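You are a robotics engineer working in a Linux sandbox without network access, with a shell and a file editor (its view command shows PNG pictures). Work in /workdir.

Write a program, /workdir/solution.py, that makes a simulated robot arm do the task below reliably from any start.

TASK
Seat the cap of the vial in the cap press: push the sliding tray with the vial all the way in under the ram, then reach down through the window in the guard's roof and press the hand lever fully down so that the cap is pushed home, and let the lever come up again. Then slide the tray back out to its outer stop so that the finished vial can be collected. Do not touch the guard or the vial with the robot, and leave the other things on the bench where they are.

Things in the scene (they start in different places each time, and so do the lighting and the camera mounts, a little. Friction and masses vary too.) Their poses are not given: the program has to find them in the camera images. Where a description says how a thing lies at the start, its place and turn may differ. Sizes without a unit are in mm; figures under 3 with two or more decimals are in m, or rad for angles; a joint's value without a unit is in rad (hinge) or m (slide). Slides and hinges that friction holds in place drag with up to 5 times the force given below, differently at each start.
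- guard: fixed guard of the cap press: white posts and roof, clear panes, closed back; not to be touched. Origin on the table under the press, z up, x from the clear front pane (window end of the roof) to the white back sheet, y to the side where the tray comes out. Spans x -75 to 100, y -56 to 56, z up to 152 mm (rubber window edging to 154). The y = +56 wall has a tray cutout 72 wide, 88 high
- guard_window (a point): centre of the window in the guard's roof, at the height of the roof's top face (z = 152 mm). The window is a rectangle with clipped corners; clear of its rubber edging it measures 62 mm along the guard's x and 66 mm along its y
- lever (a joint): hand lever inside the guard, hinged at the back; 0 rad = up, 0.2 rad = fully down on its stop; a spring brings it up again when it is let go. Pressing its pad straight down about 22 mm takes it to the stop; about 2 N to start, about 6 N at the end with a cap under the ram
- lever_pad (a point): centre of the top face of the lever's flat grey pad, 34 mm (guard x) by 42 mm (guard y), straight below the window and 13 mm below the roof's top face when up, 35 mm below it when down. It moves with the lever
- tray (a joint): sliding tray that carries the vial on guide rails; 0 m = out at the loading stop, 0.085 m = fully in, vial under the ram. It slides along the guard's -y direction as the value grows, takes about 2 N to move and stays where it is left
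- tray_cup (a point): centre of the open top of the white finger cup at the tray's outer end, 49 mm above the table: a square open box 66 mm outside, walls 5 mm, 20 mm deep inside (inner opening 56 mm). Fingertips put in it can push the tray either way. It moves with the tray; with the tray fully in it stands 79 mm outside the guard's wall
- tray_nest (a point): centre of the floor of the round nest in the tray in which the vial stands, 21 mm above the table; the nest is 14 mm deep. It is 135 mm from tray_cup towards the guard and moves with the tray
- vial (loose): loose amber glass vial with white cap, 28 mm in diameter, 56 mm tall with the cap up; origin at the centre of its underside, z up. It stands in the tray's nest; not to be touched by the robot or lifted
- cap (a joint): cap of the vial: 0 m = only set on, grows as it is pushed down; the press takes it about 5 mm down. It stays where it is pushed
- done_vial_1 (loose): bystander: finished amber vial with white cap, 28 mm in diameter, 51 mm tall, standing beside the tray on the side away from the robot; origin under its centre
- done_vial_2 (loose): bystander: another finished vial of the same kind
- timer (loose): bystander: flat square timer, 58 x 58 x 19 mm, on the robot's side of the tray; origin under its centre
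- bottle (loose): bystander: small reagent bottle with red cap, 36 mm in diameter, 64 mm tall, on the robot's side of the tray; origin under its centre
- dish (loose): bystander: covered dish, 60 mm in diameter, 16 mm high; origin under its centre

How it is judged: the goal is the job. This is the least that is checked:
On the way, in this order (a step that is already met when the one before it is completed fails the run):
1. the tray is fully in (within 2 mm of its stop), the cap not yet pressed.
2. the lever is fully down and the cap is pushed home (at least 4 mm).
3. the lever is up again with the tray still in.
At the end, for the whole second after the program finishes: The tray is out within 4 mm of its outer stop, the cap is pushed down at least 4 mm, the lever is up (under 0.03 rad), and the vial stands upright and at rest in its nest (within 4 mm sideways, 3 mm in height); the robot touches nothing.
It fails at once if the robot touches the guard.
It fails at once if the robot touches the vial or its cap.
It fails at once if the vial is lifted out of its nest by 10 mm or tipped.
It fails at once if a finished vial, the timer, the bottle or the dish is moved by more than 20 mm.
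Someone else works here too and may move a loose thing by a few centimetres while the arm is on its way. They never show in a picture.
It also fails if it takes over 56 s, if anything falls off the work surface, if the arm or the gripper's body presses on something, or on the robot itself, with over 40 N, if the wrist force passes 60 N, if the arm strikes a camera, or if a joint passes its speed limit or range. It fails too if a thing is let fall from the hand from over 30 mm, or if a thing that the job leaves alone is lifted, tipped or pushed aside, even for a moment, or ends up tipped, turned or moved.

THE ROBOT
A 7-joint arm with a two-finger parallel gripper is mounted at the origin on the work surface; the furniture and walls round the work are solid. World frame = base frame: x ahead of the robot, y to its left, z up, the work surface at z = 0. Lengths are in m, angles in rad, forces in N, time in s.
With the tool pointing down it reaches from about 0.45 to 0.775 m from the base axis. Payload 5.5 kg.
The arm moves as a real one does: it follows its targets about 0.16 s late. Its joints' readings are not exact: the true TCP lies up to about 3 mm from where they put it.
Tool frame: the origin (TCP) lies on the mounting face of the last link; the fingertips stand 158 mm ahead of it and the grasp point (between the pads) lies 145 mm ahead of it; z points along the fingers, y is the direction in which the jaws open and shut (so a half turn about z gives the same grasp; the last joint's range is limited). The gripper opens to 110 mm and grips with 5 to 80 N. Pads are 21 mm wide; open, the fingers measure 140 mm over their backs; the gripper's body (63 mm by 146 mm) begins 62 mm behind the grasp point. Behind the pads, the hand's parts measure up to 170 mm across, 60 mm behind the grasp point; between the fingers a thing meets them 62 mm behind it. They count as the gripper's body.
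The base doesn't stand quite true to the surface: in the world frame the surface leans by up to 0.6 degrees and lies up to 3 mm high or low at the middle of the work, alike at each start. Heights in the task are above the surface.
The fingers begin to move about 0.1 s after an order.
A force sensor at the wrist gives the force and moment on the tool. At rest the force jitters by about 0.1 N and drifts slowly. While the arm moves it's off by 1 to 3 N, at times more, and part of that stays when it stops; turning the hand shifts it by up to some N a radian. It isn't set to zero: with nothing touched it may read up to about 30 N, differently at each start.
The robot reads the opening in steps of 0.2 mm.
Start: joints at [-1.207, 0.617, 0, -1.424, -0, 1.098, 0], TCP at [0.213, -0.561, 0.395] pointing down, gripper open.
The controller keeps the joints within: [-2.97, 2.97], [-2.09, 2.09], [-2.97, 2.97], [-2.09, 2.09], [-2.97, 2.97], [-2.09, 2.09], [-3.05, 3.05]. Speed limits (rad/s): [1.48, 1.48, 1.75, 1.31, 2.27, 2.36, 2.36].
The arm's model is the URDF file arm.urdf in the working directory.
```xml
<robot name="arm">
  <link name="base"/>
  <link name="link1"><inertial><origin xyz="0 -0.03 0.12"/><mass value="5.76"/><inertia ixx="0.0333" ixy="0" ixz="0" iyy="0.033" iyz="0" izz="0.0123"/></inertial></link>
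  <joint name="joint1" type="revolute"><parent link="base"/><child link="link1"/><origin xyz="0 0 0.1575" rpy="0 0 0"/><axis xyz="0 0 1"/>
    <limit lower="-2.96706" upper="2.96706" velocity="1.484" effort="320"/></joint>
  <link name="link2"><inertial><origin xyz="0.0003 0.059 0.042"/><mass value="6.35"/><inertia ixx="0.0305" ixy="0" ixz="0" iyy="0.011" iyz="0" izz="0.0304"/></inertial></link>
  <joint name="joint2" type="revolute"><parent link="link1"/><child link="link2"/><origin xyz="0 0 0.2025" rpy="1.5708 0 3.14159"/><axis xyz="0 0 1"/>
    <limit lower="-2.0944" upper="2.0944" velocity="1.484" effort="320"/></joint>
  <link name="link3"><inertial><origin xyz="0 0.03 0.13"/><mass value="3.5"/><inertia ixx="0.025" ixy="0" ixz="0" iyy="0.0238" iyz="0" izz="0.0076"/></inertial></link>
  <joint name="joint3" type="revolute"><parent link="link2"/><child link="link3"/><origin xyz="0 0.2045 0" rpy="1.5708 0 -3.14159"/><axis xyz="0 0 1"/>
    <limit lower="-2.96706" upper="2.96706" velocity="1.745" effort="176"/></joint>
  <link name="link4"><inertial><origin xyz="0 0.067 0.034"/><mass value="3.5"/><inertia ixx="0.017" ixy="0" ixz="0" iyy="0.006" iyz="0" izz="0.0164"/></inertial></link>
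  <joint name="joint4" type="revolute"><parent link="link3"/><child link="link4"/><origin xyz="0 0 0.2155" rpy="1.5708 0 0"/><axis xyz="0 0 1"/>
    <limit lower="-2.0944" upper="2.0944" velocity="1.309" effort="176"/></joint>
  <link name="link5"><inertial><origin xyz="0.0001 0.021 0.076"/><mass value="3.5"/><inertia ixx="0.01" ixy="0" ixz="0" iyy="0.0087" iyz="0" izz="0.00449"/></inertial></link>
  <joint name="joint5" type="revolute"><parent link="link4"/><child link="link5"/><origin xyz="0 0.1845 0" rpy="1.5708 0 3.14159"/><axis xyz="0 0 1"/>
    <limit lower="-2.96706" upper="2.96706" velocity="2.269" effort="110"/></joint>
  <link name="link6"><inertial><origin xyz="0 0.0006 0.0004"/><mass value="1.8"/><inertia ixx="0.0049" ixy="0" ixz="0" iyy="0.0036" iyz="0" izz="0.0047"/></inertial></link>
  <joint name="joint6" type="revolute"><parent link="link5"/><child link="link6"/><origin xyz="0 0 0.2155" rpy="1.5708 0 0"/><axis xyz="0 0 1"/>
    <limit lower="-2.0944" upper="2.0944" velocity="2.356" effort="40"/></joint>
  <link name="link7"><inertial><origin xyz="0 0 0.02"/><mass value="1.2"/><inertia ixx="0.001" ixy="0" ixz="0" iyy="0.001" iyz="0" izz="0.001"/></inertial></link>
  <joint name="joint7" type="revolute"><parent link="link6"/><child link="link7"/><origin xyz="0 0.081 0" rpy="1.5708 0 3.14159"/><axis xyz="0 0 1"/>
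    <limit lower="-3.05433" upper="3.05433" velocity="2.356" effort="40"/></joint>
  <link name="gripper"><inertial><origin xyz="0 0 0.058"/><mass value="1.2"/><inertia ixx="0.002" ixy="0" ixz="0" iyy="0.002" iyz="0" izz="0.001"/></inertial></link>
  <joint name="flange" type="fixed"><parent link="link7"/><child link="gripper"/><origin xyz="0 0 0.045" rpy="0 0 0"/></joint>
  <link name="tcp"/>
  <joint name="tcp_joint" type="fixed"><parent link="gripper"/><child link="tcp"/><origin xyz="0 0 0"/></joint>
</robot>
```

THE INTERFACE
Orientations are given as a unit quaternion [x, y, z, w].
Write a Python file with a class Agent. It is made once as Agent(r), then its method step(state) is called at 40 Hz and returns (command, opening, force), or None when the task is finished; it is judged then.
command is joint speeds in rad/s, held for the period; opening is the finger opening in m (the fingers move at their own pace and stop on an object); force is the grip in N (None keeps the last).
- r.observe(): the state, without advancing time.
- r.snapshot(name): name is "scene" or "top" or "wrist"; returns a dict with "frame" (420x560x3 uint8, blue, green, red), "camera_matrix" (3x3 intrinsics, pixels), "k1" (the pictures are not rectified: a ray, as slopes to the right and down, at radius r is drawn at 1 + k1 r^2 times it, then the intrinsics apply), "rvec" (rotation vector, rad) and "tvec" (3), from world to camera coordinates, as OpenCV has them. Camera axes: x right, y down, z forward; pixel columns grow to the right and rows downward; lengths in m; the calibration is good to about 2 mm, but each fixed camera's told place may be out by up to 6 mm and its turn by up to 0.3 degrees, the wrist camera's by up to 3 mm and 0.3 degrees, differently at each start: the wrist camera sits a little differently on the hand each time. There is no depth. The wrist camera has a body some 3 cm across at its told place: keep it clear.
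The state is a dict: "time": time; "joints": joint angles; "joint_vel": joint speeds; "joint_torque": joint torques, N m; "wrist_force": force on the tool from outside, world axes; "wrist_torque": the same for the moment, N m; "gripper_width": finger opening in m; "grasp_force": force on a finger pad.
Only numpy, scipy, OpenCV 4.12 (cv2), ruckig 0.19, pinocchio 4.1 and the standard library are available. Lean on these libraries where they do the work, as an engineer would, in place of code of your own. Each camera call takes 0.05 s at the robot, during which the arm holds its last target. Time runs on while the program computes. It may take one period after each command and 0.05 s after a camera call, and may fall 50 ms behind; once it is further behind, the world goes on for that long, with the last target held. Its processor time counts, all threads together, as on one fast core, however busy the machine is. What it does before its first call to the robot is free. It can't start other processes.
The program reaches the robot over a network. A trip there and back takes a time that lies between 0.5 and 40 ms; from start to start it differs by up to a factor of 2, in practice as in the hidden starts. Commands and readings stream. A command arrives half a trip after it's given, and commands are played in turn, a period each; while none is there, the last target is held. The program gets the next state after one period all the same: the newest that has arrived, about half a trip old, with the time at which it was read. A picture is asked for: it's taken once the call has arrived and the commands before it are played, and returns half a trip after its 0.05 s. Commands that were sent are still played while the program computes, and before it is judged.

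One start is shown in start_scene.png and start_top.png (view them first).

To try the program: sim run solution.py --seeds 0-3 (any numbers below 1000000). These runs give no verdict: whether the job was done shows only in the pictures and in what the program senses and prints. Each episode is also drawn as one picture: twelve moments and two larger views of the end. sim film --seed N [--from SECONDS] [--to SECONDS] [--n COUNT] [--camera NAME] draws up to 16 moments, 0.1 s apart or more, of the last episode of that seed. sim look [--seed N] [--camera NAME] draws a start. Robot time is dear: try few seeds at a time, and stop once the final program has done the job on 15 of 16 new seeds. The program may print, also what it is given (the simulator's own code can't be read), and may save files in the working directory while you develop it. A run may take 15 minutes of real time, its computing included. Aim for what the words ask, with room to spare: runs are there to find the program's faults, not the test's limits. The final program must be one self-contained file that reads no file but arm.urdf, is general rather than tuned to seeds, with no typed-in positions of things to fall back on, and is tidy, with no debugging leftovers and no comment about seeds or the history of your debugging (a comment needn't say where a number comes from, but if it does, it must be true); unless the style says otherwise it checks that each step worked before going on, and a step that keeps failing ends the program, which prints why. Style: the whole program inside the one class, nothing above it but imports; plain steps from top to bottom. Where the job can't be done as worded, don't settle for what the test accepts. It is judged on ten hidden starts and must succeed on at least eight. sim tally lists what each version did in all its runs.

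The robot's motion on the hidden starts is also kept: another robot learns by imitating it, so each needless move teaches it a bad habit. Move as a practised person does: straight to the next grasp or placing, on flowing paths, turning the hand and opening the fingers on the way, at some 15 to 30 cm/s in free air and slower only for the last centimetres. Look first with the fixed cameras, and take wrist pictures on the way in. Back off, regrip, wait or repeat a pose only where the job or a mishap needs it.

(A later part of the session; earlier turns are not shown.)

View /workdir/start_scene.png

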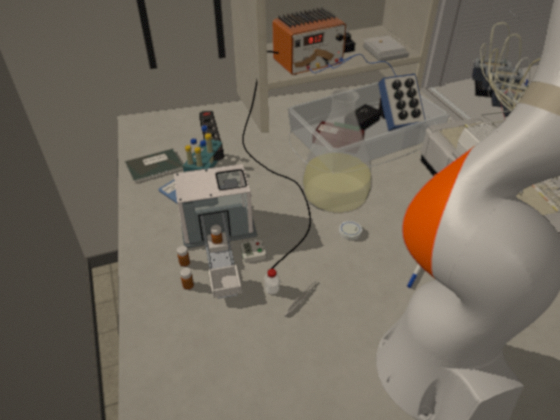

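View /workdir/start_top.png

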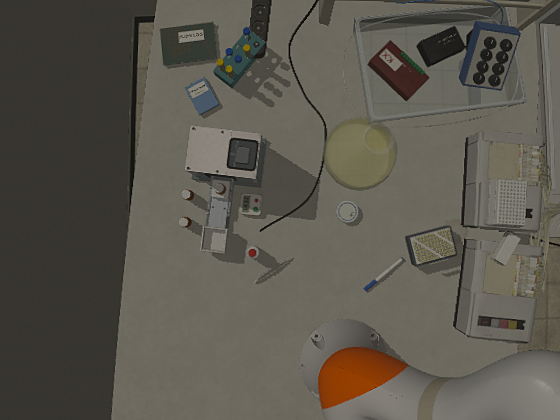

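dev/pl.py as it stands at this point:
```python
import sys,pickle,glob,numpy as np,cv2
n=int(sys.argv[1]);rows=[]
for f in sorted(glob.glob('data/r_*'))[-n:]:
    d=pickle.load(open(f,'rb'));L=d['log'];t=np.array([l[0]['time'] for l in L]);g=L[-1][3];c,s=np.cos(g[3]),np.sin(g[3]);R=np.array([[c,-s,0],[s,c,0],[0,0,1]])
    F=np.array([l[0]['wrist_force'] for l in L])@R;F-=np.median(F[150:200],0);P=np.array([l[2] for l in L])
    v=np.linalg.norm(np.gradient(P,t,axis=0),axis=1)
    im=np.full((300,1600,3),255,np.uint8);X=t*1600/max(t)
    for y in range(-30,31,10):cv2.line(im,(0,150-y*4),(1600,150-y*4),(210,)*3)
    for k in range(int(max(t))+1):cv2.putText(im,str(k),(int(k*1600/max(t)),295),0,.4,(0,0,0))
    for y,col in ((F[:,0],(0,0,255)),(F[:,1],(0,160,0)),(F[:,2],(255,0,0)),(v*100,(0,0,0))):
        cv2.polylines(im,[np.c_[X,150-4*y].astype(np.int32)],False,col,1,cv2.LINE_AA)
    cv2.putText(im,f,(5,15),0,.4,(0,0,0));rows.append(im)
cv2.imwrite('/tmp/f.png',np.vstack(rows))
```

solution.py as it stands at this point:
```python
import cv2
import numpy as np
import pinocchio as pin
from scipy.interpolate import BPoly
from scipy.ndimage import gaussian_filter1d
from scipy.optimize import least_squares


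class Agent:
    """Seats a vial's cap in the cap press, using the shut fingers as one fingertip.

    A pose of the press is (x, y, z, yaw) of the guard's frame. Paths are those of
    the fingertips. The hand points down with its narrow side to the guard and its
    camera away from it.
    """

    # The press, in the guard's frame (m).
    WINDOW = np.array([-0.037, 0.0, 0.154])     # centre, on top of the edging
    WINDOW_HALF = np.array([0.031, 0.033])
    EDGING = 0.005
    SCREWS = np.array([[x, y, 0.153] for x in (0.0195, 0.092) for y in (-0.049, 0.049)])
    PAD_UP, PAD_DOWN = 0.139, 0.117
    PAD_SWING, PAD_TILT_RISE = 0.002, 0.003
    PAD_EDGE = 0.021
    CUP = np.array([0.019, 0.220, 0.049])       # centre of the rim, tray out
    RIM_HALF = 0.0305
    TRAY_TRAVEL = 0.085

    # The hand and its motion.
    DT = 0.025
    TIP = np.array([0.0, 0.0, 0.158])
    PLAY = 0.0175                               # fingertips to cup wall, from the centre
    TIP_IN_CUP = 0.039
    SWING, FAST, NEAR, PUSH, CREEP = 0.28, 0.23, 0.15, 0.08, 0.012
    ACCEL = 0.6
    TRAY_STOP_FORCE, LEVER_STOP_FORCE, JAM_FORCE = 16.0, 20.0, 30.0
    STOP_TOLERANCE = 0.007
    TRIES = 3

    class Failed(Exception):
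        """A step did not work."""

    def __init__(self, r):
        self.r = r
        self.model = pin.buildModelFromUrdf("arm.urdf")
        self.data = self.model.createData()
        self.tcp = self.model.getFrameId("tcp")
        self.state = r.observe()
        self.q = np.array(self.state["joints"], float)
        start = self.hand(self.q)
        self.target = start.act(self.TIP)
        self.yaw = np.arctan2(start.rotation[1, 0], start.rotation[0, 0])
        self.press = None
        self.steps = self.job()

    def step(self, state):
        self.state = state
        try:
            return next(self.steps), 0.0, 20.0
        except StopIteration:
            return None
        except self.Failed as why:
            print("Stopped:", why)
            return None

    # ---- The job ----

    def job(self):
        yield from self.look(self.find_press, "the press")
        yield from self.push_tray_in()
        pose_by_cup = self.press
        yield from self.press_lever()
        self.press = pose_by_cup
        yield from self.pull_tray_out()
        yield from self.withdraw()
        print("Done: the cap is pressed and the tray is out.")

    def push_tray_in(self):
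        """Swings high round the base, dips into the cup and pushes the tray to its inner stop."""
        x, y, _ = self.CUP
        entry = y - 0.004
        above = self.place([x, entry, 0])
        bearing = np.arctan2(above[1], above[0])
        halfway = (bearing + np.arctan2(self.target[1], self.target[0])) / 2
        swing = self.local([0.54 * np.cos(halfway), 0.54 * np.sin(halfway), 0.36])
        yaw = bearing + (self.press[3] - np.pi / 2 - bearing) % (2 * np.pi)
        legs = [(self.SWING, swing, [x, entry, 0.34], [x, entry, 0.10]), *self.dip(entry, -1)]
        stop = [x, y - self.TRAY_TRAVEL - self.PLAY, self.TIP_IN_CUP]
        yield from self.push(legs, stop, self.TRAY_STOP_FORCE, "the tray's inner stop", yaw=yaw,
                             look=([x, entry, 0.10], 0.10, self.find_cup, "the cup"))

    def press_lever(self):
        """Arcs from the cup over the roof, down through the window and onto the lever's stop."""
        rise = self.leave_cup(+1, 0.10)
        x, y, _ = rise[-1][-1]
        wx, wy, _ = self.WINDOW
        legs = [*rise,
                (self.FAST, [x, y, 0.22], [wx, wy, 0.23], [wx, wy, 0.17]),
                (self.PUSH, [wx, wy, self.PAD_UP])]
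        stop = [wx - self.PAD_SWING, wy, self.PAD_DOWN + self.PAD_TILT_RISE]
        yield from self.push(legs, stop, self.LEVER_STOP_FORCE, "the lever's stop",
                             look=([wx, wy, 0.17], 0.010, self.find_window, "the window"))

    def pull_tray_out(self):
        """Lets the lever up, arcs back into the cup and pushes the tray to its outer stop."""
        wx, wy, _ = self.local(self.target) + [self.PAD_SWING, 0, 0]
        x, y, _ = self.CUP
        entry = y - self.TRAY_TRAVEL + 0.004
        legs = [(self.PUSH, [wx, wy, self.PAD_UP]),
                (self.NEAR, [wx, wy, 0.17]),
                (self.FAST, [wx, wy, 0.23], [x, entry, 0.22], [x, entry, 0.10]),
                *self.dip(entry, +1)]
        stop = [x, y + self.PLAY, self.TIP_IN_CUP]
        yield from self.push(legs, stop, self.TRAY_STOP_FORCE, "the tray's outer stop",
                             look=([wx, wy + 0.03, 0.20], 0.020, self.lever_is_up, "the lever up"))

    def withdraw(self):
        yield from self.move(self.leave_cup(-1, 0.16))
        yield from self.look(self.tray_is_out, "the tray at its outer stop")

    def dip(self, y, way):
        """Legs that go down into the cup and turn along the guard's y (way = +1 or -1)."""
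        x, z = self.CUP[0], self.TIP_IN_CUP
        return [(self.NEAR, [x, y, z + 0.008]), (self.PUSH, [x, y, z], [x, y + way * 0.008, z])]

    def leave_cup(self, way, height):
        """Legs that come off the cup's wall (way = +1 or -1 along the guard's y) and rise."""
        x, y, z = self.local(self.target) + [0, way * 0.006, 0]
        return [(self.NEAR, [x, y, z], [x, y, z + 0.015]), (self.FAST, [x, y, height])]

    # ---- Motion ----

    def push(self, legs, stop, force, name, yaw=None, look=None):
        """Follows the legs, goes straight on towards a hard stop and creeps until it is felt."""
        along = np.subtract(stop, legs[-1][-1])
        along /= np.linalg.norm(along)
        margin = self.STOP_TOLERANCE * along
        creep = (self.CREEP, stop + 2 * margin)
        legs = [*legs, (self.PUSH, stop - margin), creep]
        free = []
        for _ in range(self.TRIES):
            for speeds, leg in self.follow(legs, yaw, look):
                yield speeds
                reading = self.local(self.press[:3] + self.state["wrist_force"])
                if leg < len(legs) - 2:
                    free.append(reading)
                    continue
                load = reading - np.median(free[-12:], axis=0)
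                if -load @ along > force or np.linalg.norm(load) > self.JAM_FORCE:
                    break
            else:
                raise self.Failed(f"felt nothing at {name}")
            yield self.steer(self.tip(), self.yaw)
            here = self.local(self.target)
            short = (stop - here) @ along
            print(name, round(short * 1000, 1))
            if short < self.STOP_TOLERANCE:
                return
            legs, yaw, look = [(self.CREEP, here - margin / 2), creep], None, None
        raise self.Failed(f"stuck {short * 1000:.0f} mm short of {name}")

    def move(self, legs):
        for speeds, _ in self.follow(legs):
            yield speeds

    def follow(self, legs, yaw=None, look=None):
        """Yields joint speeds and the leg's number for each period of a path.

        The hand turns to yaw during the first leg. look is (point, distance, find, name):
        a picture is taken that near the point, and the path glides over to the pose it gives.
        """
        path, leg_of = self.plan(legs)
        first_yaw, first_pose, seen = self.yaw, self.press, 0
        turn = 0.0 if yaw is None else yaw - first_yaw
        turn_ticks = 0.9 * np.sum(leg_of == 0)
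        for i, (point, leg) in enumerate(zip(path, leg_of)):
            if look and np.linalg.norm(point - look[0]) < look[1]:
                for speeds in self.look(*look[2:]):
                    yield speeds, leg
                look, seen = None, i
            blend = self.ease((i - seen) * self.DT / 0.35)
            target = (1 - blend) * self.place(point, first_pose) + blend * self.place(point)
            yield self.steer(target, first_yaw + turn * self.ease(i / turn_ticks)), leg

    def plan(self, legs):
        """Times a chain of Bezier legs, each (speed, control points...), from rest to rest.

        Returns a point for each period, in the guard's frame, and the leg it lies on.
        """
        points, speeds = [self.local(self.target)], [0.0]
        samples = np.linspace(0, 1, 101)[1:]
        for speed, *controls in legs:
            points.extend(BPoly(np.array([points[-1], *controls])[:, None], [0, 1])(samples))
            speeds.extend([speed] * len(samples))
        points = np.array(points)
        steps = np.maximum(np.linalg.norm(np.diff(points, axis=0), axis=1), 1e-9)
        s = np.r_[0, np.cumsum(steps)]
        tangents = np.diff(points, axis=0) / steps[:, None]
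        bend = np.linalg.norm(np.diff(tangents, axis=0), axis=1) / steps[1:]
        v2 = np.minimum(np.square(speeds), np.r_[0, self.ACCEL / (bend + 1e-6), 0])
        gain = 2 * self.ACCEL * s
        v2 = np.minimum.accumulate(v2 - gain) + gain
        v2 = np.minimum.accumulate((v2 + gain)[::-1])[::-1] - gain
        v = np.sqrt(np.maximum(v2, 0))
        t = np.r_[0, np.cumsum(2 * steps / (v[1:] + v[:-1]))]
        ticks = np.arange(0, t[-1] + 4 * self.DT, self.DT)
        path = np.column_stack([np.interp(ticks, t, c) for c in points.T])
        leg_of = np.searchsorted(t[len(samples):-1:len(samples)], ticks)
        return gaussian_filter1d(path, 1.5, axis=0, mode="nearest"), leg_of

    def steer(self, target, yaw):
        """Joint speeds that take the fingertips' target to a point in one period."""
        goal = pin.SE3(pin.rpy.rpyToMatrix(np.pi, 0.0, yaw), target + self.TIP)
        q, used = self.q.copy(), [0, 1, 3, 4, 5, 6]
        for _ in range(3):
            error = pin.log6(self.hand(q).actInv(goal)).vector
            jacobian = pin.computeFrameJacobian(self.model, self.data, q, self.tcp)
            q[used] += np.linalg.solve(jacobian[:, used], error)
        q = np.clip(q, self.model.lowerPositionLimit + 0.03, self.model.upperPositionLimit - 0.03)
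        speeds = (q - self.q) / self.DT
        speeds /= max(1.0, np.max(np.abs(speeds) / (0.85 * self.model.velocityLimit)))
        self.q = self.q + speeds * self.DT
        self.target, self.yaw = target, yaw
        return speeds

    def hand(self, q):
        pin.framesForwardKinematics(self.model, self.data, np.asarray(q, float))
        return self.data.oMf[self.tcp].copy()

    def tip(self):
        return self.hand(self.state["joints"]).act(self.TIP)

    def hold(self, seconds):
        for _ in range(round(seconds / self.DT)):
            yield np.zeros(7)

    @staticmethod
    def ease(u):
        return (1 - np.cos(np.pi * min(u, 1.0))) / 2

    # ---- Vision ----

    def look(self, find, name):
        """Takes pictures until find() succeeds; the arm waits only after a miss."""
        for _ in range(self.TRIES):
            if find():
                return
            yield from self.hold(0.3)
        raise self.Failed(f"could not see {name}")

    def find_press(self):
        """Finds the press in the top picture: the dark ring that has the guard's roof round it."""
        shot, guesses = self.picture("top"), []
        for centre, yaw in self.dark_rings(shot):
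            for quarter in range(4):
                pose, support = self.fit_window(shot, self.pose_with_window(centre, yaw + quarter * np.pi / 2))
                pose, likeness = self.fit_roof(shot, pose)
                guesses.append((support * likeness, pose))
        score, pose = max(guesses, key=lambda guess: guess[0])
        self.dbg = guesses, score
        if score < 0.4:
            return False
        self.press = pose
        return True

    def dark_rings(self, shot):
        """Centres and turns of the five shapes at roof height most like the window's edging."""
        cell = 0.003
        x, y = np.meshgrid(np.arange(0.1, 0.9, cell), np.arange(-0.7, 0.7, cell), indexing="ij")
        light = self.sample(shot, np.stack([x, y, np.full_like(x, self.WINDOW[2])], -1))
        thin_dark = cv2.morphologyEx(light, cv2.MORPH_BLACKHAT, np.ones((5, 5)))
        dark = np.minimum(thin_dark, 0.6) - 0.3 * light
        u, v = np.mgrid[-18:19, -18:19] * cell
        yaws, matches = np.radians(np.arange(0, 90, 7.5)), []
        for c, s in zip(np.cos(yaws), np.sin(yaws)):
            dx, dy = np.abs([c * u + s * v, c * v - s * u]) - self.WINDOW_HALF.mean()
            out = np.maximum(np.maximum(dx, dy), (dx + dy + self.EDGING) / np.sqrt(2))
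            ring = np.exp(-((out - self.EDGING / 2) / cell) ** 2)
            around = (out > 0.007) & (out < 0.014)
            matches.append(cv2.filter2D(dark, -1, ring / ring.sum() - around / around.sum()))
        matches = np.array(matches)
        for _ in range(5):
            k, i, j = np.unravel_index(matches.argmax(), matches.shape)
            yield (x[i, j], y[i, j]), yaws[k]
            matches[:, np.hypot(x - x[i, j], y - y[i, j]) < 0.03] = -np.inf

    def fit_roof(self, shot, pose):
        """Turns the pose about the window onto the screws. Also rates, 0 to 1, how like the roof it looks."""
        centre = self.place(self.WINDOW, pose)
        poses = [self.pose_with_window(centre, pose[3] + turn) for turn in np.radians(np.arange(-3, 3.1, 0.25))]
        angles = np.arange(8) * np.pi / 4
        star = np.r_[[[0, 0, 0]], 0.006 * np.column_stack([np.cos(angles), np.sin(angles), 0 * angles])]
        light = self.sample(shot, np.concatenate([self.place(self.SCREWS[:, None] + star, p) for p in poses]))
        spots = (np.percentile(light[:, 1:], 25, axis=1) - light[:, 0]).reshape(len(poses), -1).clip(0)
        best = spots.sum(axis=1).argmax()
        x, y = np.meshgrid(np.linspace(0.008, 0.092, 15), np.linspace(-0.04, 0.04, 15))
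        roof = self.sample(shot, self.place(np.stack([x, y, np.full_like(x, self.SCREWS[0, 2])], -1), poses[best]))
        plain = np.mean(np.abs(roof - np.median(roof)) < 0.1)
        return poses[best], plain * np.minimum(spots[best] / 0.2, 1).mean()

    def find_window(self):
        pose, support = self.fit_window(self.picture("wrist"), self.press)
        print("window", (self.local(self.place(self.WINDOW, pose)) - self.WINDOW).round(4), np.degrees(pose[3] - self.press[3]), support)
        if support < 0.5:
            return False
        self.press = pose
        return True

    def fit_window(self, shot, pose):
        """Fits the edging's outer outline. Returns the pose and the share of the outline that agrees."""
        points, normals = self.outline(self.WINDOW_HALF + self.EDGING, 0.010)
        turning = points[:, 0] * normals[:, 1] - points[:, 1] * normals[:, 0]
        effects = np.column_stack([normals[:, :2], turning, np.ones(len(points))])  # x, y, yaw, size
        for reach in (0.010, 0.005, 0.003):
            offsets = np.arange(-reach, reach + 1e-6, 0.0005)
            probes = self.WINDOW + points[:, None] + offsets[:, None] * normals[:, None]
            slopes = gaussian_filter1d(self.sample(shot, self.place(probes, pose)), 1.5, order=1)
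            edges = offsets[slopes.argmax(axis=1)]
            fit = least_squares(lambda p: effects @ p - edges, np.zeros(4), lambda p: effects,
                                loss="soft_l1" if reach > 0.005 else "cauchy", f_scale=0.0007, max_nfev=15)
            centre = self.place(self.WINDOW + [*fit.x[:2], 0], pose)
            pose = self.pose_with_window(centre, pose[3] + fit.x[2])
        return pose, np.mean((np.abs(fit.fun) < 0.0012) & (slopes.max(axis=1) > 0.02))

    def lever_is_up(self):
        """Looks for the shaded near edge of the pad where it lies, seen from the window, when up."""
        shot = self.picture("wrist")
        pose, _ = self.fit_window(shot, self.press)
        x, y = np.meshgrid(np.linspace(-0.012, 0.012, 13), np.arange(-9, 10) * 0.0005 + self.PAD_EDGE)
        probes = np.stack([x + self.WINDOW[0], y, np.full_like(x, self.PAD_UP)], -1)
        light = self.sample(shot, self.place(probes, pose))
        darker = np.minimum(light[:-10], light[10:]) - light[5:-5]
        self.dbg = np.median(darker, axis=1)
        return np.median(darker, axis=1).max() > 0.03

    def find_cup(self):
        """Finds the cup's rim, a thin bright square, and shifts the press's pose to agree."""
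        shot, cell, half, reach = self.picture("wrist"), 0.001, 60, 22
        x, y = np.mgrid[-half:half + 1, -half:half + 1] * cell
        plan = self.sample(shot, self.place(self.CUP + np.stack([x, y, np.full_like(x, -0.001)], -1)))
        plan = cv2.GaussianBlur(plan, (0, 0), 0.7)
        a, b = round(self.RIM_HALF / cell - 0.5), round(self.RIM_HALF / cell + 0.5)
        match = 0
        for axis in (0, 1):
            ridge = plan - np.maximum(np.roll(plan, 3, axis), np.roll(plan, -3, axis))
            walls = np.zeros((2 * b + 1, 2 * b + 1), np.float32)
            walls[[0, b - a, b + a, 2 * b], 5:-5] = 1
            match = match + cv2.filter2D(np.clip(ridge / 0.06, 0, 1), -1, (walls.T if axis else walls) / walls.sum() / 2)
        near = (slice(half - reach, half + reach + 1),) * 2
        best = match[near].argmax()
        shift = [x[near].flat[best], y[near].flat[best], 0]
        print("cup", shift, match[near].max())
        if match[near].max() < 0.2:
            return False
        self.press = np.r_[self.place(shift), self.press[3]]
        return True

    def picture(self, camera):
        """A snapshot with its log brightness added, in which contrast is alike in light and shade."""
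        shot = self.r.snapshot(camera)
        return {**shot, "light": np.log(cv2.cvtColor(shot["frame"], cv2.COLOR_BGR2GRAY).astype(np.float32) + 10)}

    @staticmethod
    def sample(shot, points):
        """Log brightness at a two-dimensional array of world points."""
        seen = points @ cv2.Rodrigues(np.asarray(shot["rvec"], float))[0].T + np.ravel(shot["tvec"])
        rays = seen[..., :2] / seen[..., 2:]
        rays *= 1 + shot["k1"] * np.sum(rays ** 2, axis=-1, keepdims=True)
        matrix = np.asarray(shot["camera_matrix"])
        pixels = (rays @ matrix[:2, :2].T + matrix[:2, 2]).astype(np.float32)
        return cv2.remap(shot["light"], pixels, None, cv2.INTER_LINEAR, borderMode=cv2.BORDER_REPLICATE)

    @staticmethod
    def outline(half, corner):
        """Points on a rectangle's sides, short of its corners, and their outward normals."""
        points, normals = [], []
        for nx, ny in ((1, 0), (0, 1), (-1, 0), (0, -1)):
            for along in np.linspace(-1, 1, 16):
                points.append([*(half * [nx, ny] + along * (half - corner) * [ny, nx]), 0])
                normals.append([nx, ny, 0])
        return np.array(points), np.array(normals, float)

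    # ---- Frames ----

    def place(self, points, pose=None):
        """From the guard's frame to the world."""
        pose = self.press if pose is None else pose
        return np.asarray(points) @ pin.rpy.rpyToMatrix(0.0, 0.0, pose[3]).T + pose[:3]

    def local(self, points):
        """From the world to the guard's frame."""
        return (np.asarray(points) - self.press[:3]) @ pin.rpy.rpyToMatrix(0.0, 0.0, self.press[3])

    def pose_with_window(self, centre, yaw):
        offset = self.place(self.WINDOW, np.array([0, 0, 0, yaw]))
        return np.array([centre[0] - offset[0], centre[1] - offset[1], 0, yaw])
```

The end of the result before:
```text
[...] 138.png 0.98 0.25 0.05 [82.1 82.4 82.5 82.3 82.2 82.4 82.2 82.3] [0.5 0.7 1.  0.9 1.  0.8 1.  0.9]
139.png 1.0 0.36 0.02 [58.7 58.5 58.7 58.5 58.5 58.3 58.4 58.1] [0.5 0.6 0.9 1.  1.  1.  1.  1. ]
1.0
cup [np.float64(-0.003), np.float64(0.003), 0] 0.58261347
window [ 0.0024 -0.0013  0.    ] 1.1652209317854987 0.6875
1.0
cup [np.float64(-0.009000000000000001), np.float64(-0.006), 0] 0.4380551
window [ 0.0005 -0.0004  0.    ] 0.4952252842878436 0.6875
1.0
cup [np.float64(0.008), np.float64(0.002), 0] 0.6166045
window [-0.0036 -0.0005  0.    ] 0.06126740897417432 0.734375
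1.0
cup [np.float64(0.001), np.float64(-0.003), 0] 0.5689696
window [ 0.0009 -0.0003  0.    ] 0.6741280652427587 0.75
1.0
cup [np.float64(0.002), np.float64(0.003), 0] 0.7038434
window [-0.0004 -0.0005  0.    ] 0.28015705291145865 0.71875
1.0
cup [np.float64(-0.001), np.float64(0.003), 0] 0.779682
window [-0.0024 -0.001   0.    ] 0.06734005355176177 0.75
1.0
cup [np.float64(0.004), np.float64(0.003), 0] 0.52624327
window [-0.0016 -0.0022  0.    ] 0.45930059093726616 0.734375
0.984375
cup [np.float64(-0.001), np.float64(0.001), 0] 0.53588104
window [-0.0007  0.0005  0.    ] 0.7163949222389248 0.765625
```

```bash
cd /workdir; cat > solution.py <<'E'
import cv2
import numpy as np
import pinocchio as pin
from scipy.interpolate import BPoly
from scipy.ndimage import gaussian_filter1d
from scipy.optimize import least_squares


class Agent:
    """Seats a vial's cap in the cap press, using the shut fingers as one fingertip.

    The pose of the press is (x, y, z, yaw) of the guard's frame, and paths are those
    of the fingertips in that frame. The hand points down, with its body's narrow way
    along the tray and its camera on the side away from the guard.
    """

    # The press, in the guard's frame (m).
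    WINDOW = np.array([-0.037, 0.0, 0.154])     # centre, level with the top of the edging
    WINDOW_HALF = np.array([0.031, 0.033])      # clear opening
    EDGING = 0.005                              # width of the rubber
    SCREWS = np.array([[x, y, 0.153] for x in (0.0195, 0.092) for y in (-0.049, 0.049)])
    PAD_UP, PAD_DOWN = 0.139, 0.117
    PAD_EDGE = 0.021                            # y of the pad's edge on the tray's side
    PAD_SWING = 0.002                           # the pad moves this far along -x on its way down
    PAD_TILT = 0.003                            # and its tilt holds the fingertips this much higher
    CUP = np.array([0.019, 0.220, 0.049])       # centre of the rim, tray out
    RIM_HALF = 0.031
    TRAY_TRAVEL = 0.085

    # The hand and its motion.
    DT = 0.025
    TIP = np.array([0.0, 0.0, 0.158])           # fingertips in the tool frame
    PLAY = 0.0175                               # from the cup's centre until a wall is touched
    TIP_IN_CUP = 0.039                          # half way down the cup
    SWING, FAST, NEAR, PUSH, CREEP = 0.28, 0.23, 0.15, 0.08, 0.012
    ACCEL = 0.6
    TRAY_STOP_FORCE, LEVER_STOP_FORCE, JAM_FORCE = 16.0, 20.0, 30.0
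    TRIES = 3

    class Failed(Exception):
        """A step did not work."""

    def __init__(self, r):
        self.r = r
        self.model = pin.buildModelFromUrdf("arm.urdf")
        self.data = self.model.createData()
        self.tcp = self.model.getFrameId("tcp")
        self.state = r.observe()
        self.q = np.array(self.state["joints"], float)      # the joints' targets
        start = self.hand(self.q)
        self.target = start.act(self.TIP)
        self.yaw = np.arctan2(start.rotation[1, 0], start.rotation[0, 0])
        self.press = None
        self.steps = self.job()

    def step(self, state):
        self.state = state
        try:
            return next(self.steps), 0.0, 20.0
        except StopIteration:
            return None
        except self.Failed as why:
            print("Stopped:", why)
            return None

    # ---- The job ----

    def job(self):
        yield from self.look(self.find_press, "the press")
        yield from self.push_tray_in()
        pose_by_touch = self.press
        yield from self.press_lever()
        self.press = pose_by_touch
        yield from self.pull_tray_out()
        yield from self.move(self.leave_cup(-1, 0.16))
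        print("Done: the cap is pressed and the tray is out.")

    def push_tray_in(self):
        """Swings high and close round the base, dips into the cup and pushes the tray in."""
        x, y, _ = self.CUP
        entry = y - 0.004
        cup = self.place(self.CUP)
        bearing = np.arctan2(cup[1], cup[0])
        halfway = (bearing + np.arctan2(self.target[1], self.target[0])) / 2
        swing = self.local([0.54 * np.cos(halfway), 0.54 * np.sin(halfway), 0.36])
        yaw = bearing + (self.press[3] - np.pi / 2 - bearing) % (2 * np.pi)
        legs = [(self.SWING, swing, [x, entry, 0.34], [x, entry, 0.10]), *self.dip(entry, -1)]
        stop = [x, y - self.TRAY_TRAVEL - self.PLAY, self.TIP_IN_CUP]
        short = yield from self.push(legs, stop, 0.008, self.TRAY_STOP_FORCE, "the tray's inner stop",
                                     yaw=yaw, look=([x, entry, 0.10], 0.10, self.find_cup, "the cup"))
        self.shift_press([0, short, 0])

    def press_lever(self):
        """Arcs from the cup over the roof, down through the window and onto the lever's stop."""
        rise = self.leave_cup(+1, 0.10)
        x, y, _ = rise[-1][-1]
        wx, wy, _ = self.WINDOW
        legs = [*rise,
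                (self.FAST, [x, y, 0.22], [wx, wy, 0.23], [wx, wy, 0.17]),
                (self.PUSH, [wx, wy, self.PAD_UP])]
        stop = [wx - self.PAD_SWING, wy, self.PAD_DOWN + self.PAD_TILT]
        yield from self.push(legs, stop, 0.007, self.LEVER_STOP_FORCE, "the lever's stop",
                             look=([wx, wy, 0.17], 0.010, self.find_window, "the window"))

    def pull_tray_out(self):
        """Lets the lever up, arcs back into the cup and pushes the tray out.

        The outer stop must lie a full travel from where the inner one was felt.
        """
        wx, wy, _ = self.local(self.target) + [self.PAD_SWING, 0, 0]
        x, y, _ = self.CUP
        entry = y - self.TRAY_TRAVEL + 0.004
        legs = [(self.PUSH, [wx, wy, self.PAD_UP]),
                (self.NEAR, [wx, wy, 0.17]),
                (self.FAST, [wx, wy, 0.23], [x, entry, 0.22], [x, entry, 0.10]),
                *self.dip(entry, +1)]
        stop = [x, y + self.PLAY, self.TIP_IN_CUP]
        yield from self.push(legs, stop, 0.003, self.TRAY_STOP_FORCE, "the tray's outer stop",
                             look=([wx, wy + 0.03, 0.20], 0.020, self.lever_is_up, "the lever up again"))

    def dip(self, y, way):
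        """Legs that go down into the cup and turn along the guard's y (way = +1 or -1)."""
        x, z = self.CUP[0], self.TIP_IN_CUP
        return [(self.NEAR, [x, y, z + 0.008]), (self.PUSH, [x, y, z], [x, y + way * 0.008, z])]

    def leave_cup(self, way, height):
        """Legs that come off the cup's wall (way = +1 or -1 along the guard's y) and rise."""
        x, y, z = self.local(self.target) + [0, way * 0.006, 0]
        return [(self.NEAR, [x, y, z], [x, y, z + 0.015]), (self.FAST, [x, y, height])]

    # ---- Motion ----

    def push(self, legs, stop, tolerance, force, name, yaw=None, look=None):
        """Follows the legs, goes straight on towards a hard stop and creeps until it is felt.

        Returns how far short of the expected place that was.
        """
        along = np.subtract(stop, legs[-1][-1])
        along /= np.linalg.norm(along)
        creep = (self.CREEP, stop + (tolerance + 0.006) * along)
        legs = [*legs, (self.PUSH, stop - tolerance * along), creep]
        in_air = []
        for _ in range(self.TRIES):
            for speeds, leg in self.follow(legs, yaw, look):
                yield speeds
                reading = self.state["wrist_force"] @ self.turn(self.press[3])
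                if leg < len(legs) - 2:
                    in_air.append(reading)
                    continue
                load = reading - np.median(in_air[-12:], axis=0)
                if -load @ along > force or np.linalg.norm(load) > self.JAM_FORCE:
                    break
            else:
                raise self.Failed(f"felt nothing at {name}")
            # The target runs ahead of the arm: call it back so that the force stops growing.
            yield self.steer(self.tip(), self.yaw)
            here = self.local(self.target)
            short = (stop - here) @ along
            if short < tolerance:
                print(f"Felt {name}, {-short * 1000:+.1f} mm from where it was expected.")
                return short
            yield from self.move([(self.PUSH, here - 0.004 * along)])
            yield from self.hold(0.2)
            legs, yaw, look = [creep], None, None
        raise self.Failed(f"stuck {short * 1000:.0f} mm short of {name}")

    def move(self, legs):
        for speeds, _ in self.follow(legs):
            yield speeds

    def follow(self, legs, yaw=None, look=None):
        """Yields joint speeds and the leg's number for each period of a path.

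        The hand turns to yaw during the first leg. look is (point, distance, find, name):
        a picture is taken that near the point, and the path glides over to the pose it gives.
        """
        path, leg_of = self.plan(legs)
        first_yaw, first_pose, seen = self.yaw, self.press, 0
        to_turn = 0.0 if yaw is None else yaw - first_yaw
        turn_ticks = 0.9 * np.sum(leg_of == 0)
        for i, (point, leg) in enumerate(zip(path, leg_of)):
            if look and np.linalg.norm(point - look[0]) < look[1]:
                for speeds in self.look(*look[2:]):
                    yield speeds, leg
                look, seen = None, i
            blend = self.ease((i - seen) * self.DT / 0.35)
            target = (1 - blend) * self.place(point, first_pose) + blend * self.place(point)
            yield self.steer(target, first_yaw + to_turn * self.ease(i / turn_ticks)), leg

    def plan(self, legs):
        """Times a chain of Bezier legs, each (speed, control points...), from rest to rest.

        Returns a point for each period and the number of the leg it lies on.
        """
        points, speeds = [self.local(self.target)], [0.0]
        samples = np.linspace(0, 1, 101)[1:]
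        for speed, *controls in legs:
            points.extend(BPoly(np.array([points[-1], *controls])[:, None], [0, 1])(samples))
            speeds.extend([speed] * len(samples))
        points = np.array(points)
        steps = np.maximum(np.linalg.norm(np.diff(points, axis=0), axis=1), 1e-9)
        tangents = np.diff(points, axis=0) / steps[:, None]
        bend = np.linalg.norm(np.diff(tangents, axis=0), axis=1) / steps[1:]
        # Squared speed, limited in bends, then by speeding up, then by braking.
        v2 = np.minimum(np.square(speeds), np.r_[0, self.ACCEL / (bend + 1e-6), 0])
        gain = 2 * self.ACCEL * np.r_[0, np.cumsum(steps)]
        v2 = np.minimum.accumulate(v2 - gain) + gain
        v2 = np.minimum.accumulate((v2 + gain)[::-1])[::-1] - gain
        v = np.sqrt(np.maximum(v2, 0))
        t = np.r_[0, np.cumsum(2 * steps / (v[1:] + v[:-1]))]
        ticks = np.arange(0, t[-1] + 4 * self.DT, self.DT)
        path = np.column_stack([np.interp(ticks, t, c) for c in points.T])
        leg_of = np.searchsorted(t[len(samples):-1:len(samples)], ticks)
        return gaussian_filter1d(path, 1.5, axis=0, mode="nearest"), leg_of

    def steer(self, target, yaw):
        """Joint speeds that take the fingertips' target to a world point in one period."""
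        goal = pin.SE3(pin.rpy.rpyToMatrix(np.pi, 0.0, yaw), target + self.TIP)
        q, used = self.q.copy(), [0, 1, 3, 4, 5, 6]     # joint 3 stays still: the elbow stays up
        for _ in range(3):
            error = pin.log6(self.hand(q).actInv(goal)).vector
            jacobian = pin.computeFrameJacobian(self.model, self.data, q, self.tcp)
            q[used] += np.linalg.solve(jacobian[:, used], error)
        q = np.clip(q, self.model.lowerPositionLimit + 0.03, self.model.upperPositionLimit - 0.03)
        speeds = (q - self.q) / self.DT
        speeds /= max(1.0, np.max(np.abs(speeds) / (0.85 * self.model.velocityLimit)))
        self.q = self.q + speeds * self.DT
        self.target, self.yaw = target, yaw
        return speeds

    def hold(self, seconds):
        for _ in range(round(seconds / self.DT)):
            yield np.zeros(7)

    def hand(self, q):
        pin.framesForwardKinematics(self.model, self.data, np.asarray(q, float))
        return self.data.oMf[self.tcp].copy()

    def tip(self):
        return self.hand(self.state["joints"]).act(self.TIP)

    @staticmethod
    def ease(u):
        return (1 - np.cos(np.pi * min(u, 1.0))) / 2

    # ---- Vision ----

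    def look(self, find, name):
        """Takes pictures until find() succeeds; the arm waits only after a miss."""
        for _ in range(self.TRIES):
            if find():
                return
            print(f"Did not see {name}.")
            yield from self.hold(0.3)
        raise self.Failed(f"could not see {name} in {self.TRIES} pictures")

    def find_press(self):
        """Finds the press in the top picture: the dark ring that has the guard's roof round it."""
        shot, guesses = self.picture("top"), []
        for centre, yaw in self.dark_rings(shot):
            for quarter in range(4):
                pose, support = self.fit_window(shot, self.pose_by_window(centre, yaw + quarter * np.pi / 2))
                pose, likeness = self.fit_roof(shot, pose)
                guesses.append((support * likeness, pose))
        score, pose = max(guesses, key=lambda guess: guess[0])
        if score < 0.45:
            return False
        self.press = pose
        return True

    def find_cup(self):
        """Finds the cup's rim, a thin bright square, and shifts the press's pose to agree."""
        shot, cell, half, reach = self.picture("wrist"), 0.001, 60, 22
        x, y = np.mgrid[-half:half + 1, -half:half + 1] * cell
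        light = self.sample(shot, self.place(self.CUP + np.stack([x, y, np.full_like(x, -0.001)], -1)))
        light = cv2.GaussianBlur(light, (0, 0), 0.7)
        walls = np.zeros((2 * round(self.RIM_HALF / cell) + 1,) * 2, np.float32)
        walls[[0, 1, -2, -1], 5:-5] = 1
        match = 0
        for axis, kernel in enumerate((walls, walls.T)):
            ridge = light - np.maximum(np.roll(light, 3, axis), np.roll(light, -3, axis))
            match = match + cv2.filter2D(np.clip(ridge / 0.06, 0, 1), -1, kernel / kernel.sum() / 2)
        match[np.maximum(np.abs(x), np.abs(y)) > reach * cell] = 0
        if match.max() < 0.25:
            return False
        self.shift_press([x.flat[match.argmax()], y.flat[match.argmax()], 0])
        return True

    def find_window(self):
        """Fits the window from close by; the fingers hide a part of it."""
        pose, support = self.fit_window(self.picture("wrist"), self.press)
        if support < 0.5:
            return False
        self.press = pose
        return True

    def lever_is_up(self):
        """Looks through the window for the pad's shaded edge at the place it has when up."""
        shot = self.picture("wrist")
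        pose, _ = self.fit_window(shot, self.press)
        x, y = np.meshgrid(np.linspace(-0.012, 0.012, 13), np.arange(-9, 10) * 0.0005)
        probes = np.stack([x, y, np.zeros_like(x)], -1) + [self.WINDOW[0], self.PAD_EDGE, self.PAD_UP]
        light = self.sample(shot, self.place(probes, pose))
        darker = np.minimum(light[:-10], light[10:]) - light[5:-5]
        return np.median(darker, axis=1).max() > 0.06

    def dark_rings(self, shot):
        """Centres and turns of the five shapes at roof height most like the window's edging."""
        cell = 0.003
        x, y = np.meshgrid(np.arange(0.1, 0.9, cell), np.arange(-0.7, 0.7, cell), indexing="ij")
        light = self.sample(shot, np.stack([x, y, np.full_like(x, self.WINDOW[2])], -1))
        thin_dark = cv2.morphologyEx(light, cv2.MORPH_BLACKHAT, np.ones((5, 5)))
        dark = np.minimum(thin_dark, 0.6) - 0.3 * light
        u, v = np.mgrid[-18:19, -18:19] * cell
        yaws, matches = np.radians(np.arange(0, 90, 7.5)), []
        for c, s in zip(np.cos(yaws), np.sin(yaws)):
            dx, dy = np.abs([c * u + s * v, c * v - s * u]) - self.WINDOW_HALF.mean()
            out = np.maximum(np.maximum(dx, dy), (dx + dy + self.EDGING) / np.sqrt(2))
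            ring = np.exp(-((out - self.EDGING / 2) / cell) ** 2)
            around = (out > 0.007) & (out < 0.014)
            matches.append(cv2.filter2D(dark, -1, ring / ring.sum() - around / around.sum()))
        matches = np.array(matches)
        for _ in range(5):
            k, i, j = np.unravel_index(matches.argmax(), matches.shape)
            yield (x[i, j], y[i, j]), yaws[k]
            matches[:, np.hypot(x - x[i, j], y - y[i, j]) < 0.03] = -np.inf

    def fit_window(self, shot, pose):
        """Fits the edging's outer outline. Returns the pose and the share of the outline that agrees."""
        half = np.r_[self.WINDOW_HALF + self.EDGING, 0]
        normals = np.repeat([[1, 0, 0], [0, 1, 0], [-1, 0, 0], [0, -1, 0]], 16, axis=0)
        along = np.tile(np.linspace(-1, 1, 16), 4)[:, None] * normals[:, [1, 0, 2]]
        points = normals * half + along * (half - 0.010)    # short of the clipped corners
        # How x, y, yaw and size each move a point of the outline outwards.
        effects = np.column_stack([normals[:, :2], np.cross(points, normals)[:, 2], np.ones(len(points))])
        for reach, loss in ((0.010, "soft_l1"), (0.005, "cauchy"), (0.003, "cauchy")):
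            offsets = np.arange(-reach, reach + 1e-6, 0.0005)
            probes = self.WINDOW + points[:, None] + offsets[:, None] * normals[:, None]
            slopes = gaussian_filter1d(self.sample(shot, self.place(probes, pose)), 1.5, order=1)
            edges = offsets[slopes.argmax(axis=1)]
            fit = least_squares(lambda p: effects @ p - edges, np.zeros(4), lambda p: effects,
                                loss=loss, f_scale=0.0007, max_nfev=15)
            pose = self.pose_by_window(self.place(self.WINDOW + [*fit.x[:2], 0], pose), pose[3] + fit.x[2])
        return pose, np.mean((np.abs(fit.fun) < 0.0012) & (slopes.max(axis=1) > 0.02))

    def fit_roof(self, shot, pose):
        """Turns the pose about the window onto the screws, and rates its likeness to the roof, 0 to 1."""
        centre = self.place(self.WINDOW, pose)
        poses = [self.pose_by_window(centre, pose[3] + a) for a in np.radians(np.arange(-3, 3.1, 0.25))]
        angles = np.arange(8) * np.pi / 4
        star = np.vstack([np.zeros(3), 0.006 * np.column_stack([np.cos(angles), np.sin(angles), np.zeros(8)])])
        light = self.sample(shot, np.concatenate([self.place(self.SCREWS[:, None] + star, p) for p in poses]))
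        spots = (np.percentile(light[:, 1:], 25, axis=1) - light[:, 0]).reshape(len(poses), -1).clip(0)
        best = spots.sum(axis=1).argmax()
        x, y = np.meshgrid(np.linspace(0.008, 0.092, 15), np.linspace(-0.04, 0.04, 15))
        roof = self.sample(shot, self.place(np.stack([x, y, np.full_like(x, self.WINDOW[2])], -1), poses[best]))
        plain = np.mean(np.abs(roof - np.median(roof)) < 0.1)
        return poses[best], plain * np.minimum(spots[best] / 0.2, 1).mean()

    def picture(self, camera):
        """A snapshot with its log brightness added, in which contrast is alike in light and shade."""
        shot = self.r.snapshot(camera)
        grey = cv2.cvtColor(shot["frame"], cv2.COLOR_BGR2GRAY)
        return {**shot, "light": np.log(grey.astype(np.float32) + 10)}

    @staticmethod
    def sample(shot, points):
        """Log brightness at a two-dimensional array of world points."""
        seen = points @ cv2.Rodrigues(np.asarray(shot["rvec"], float))[0].T + np.ravel(shot["tvec"])
        rays = seen[..., :2] / seen[..., 2:]
        rays *= 1 + shot["k1"] * np.sum(rays ** 2, axis=-1, keepdims=True)
        matrix = np.asarray(shot["camera_matrix"])
        pixels = (rays @ matrix[:2, :2].T + matrix[:2, 2]).astype(np.float32)
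        return cv2.remap(shot["light"], pixels, None, cv2.INTER_LINEAR, borderMode=cv2.BORDER_REPLICATE)

    # ---- Frames ----

    def place(self, points, pose=None):
        """From the guard's frame to the world."""
        pose = self.press if pose is None else pose
        return np.asarray(points) @ self.turn(pose[3]).T + pose[:3]

    def local(self, points):
        """From the world to the guard's frame."""
        return (np.asarray(points) - self.press[:3]) @ self.turn(self.press[3])

    def shift_press(self, shift):
        self.press = np.r_[self.place(shift), self.press[3]]

    def pose_by_window(self, centre, yaw):
        offset = self.turn(yaw) @ self.WINDOW
        return np.array([centre[0] - offset[0], centre[1] - offset[1], 0, yaw])

    @staticmethod
    def turn(yaw):
        return pin.rpy.rpyToMatrix(0.0, 0.0, yaw)
E
sed -i 's/^        if o is None:$/        if o is None:\n            s.r.snapshot("scene")/; s/super().__init__(_R(r));s.r.a=s/super().__init__(_R(r));s.r.a=s;s.r.snapshot("scene")/' dev/wrap.txt
cat solution.py dev/wrap.txt > dev/logged.py
sed 's/= 16.0, 20.0, 30.0/= 16.0, 7.0, 30.0/' solution.py > dev/weak.py
sim run dev/logged.py --seeds 103,135 || sim run dev/logged.py --seeds 134-135; sim run dev/weak.py --seeds 8; python3 dev/pl.py 2
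```

View /tmp/f.png

```text
seed 103: ran (16.21 s, 0.17 s of it while the program computed)
  peaks (forces smoothed over 0.04 s; joint_speed as a share of its limit): {'wrist_N': 29.35, 'joint_speed': 0.54}
  printed:
    Felt the tray's inner stop, -0.9 mm from where it was expected.
    Felt the lever's stop, -0.4 mm from where it was expected.
    Felt the tray's outer stop, -0.3 mm from where it was expected.
    Done: the cap is pressed and the tray is out.
    /workdir/data/r_1799219768846.pkl
seed 135: ran (16.18 s, 0.17 s of it while the program computed)
  peaks (forces smoothed over 0.04 s; joint_speed as a share of its limit): {'wrist_N': 25.16, 'joint_speed': 0.6}
  printed:
    Felt the tray's inner stop, +0.9 mm from where it was expected.
    Felt the lever's stop, +0.3 mm from where it was expected.
    Felt the tray's outer stop, -0.3 mm from where it was expected.
    Done: the cap is pressed and the tray is out.
    /workdir/data/r_1799219766948.pkl
seed 103 drawn, picture: /workdir/pics/film_20_103.png
seed 135 drawn, picture: /workdir/pics/film_20_135.png
2 run
seed 8: ran (13.38 s, 0.16 s of it while the program computed)
  peaks (forces smoothed over 0.04 s; joint_speed as a share of its limit): {'wrist_N': 22.35, 'joint_speed': 0.51}
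  printed:
    Felt the tray's inner stop, +1.1 mm from where it was expected.
    Stopped: stuck 8 mm short of the lever's stop
seed 8 drawn, picture: /workdir/pics/film_21_8.png
1 run
```

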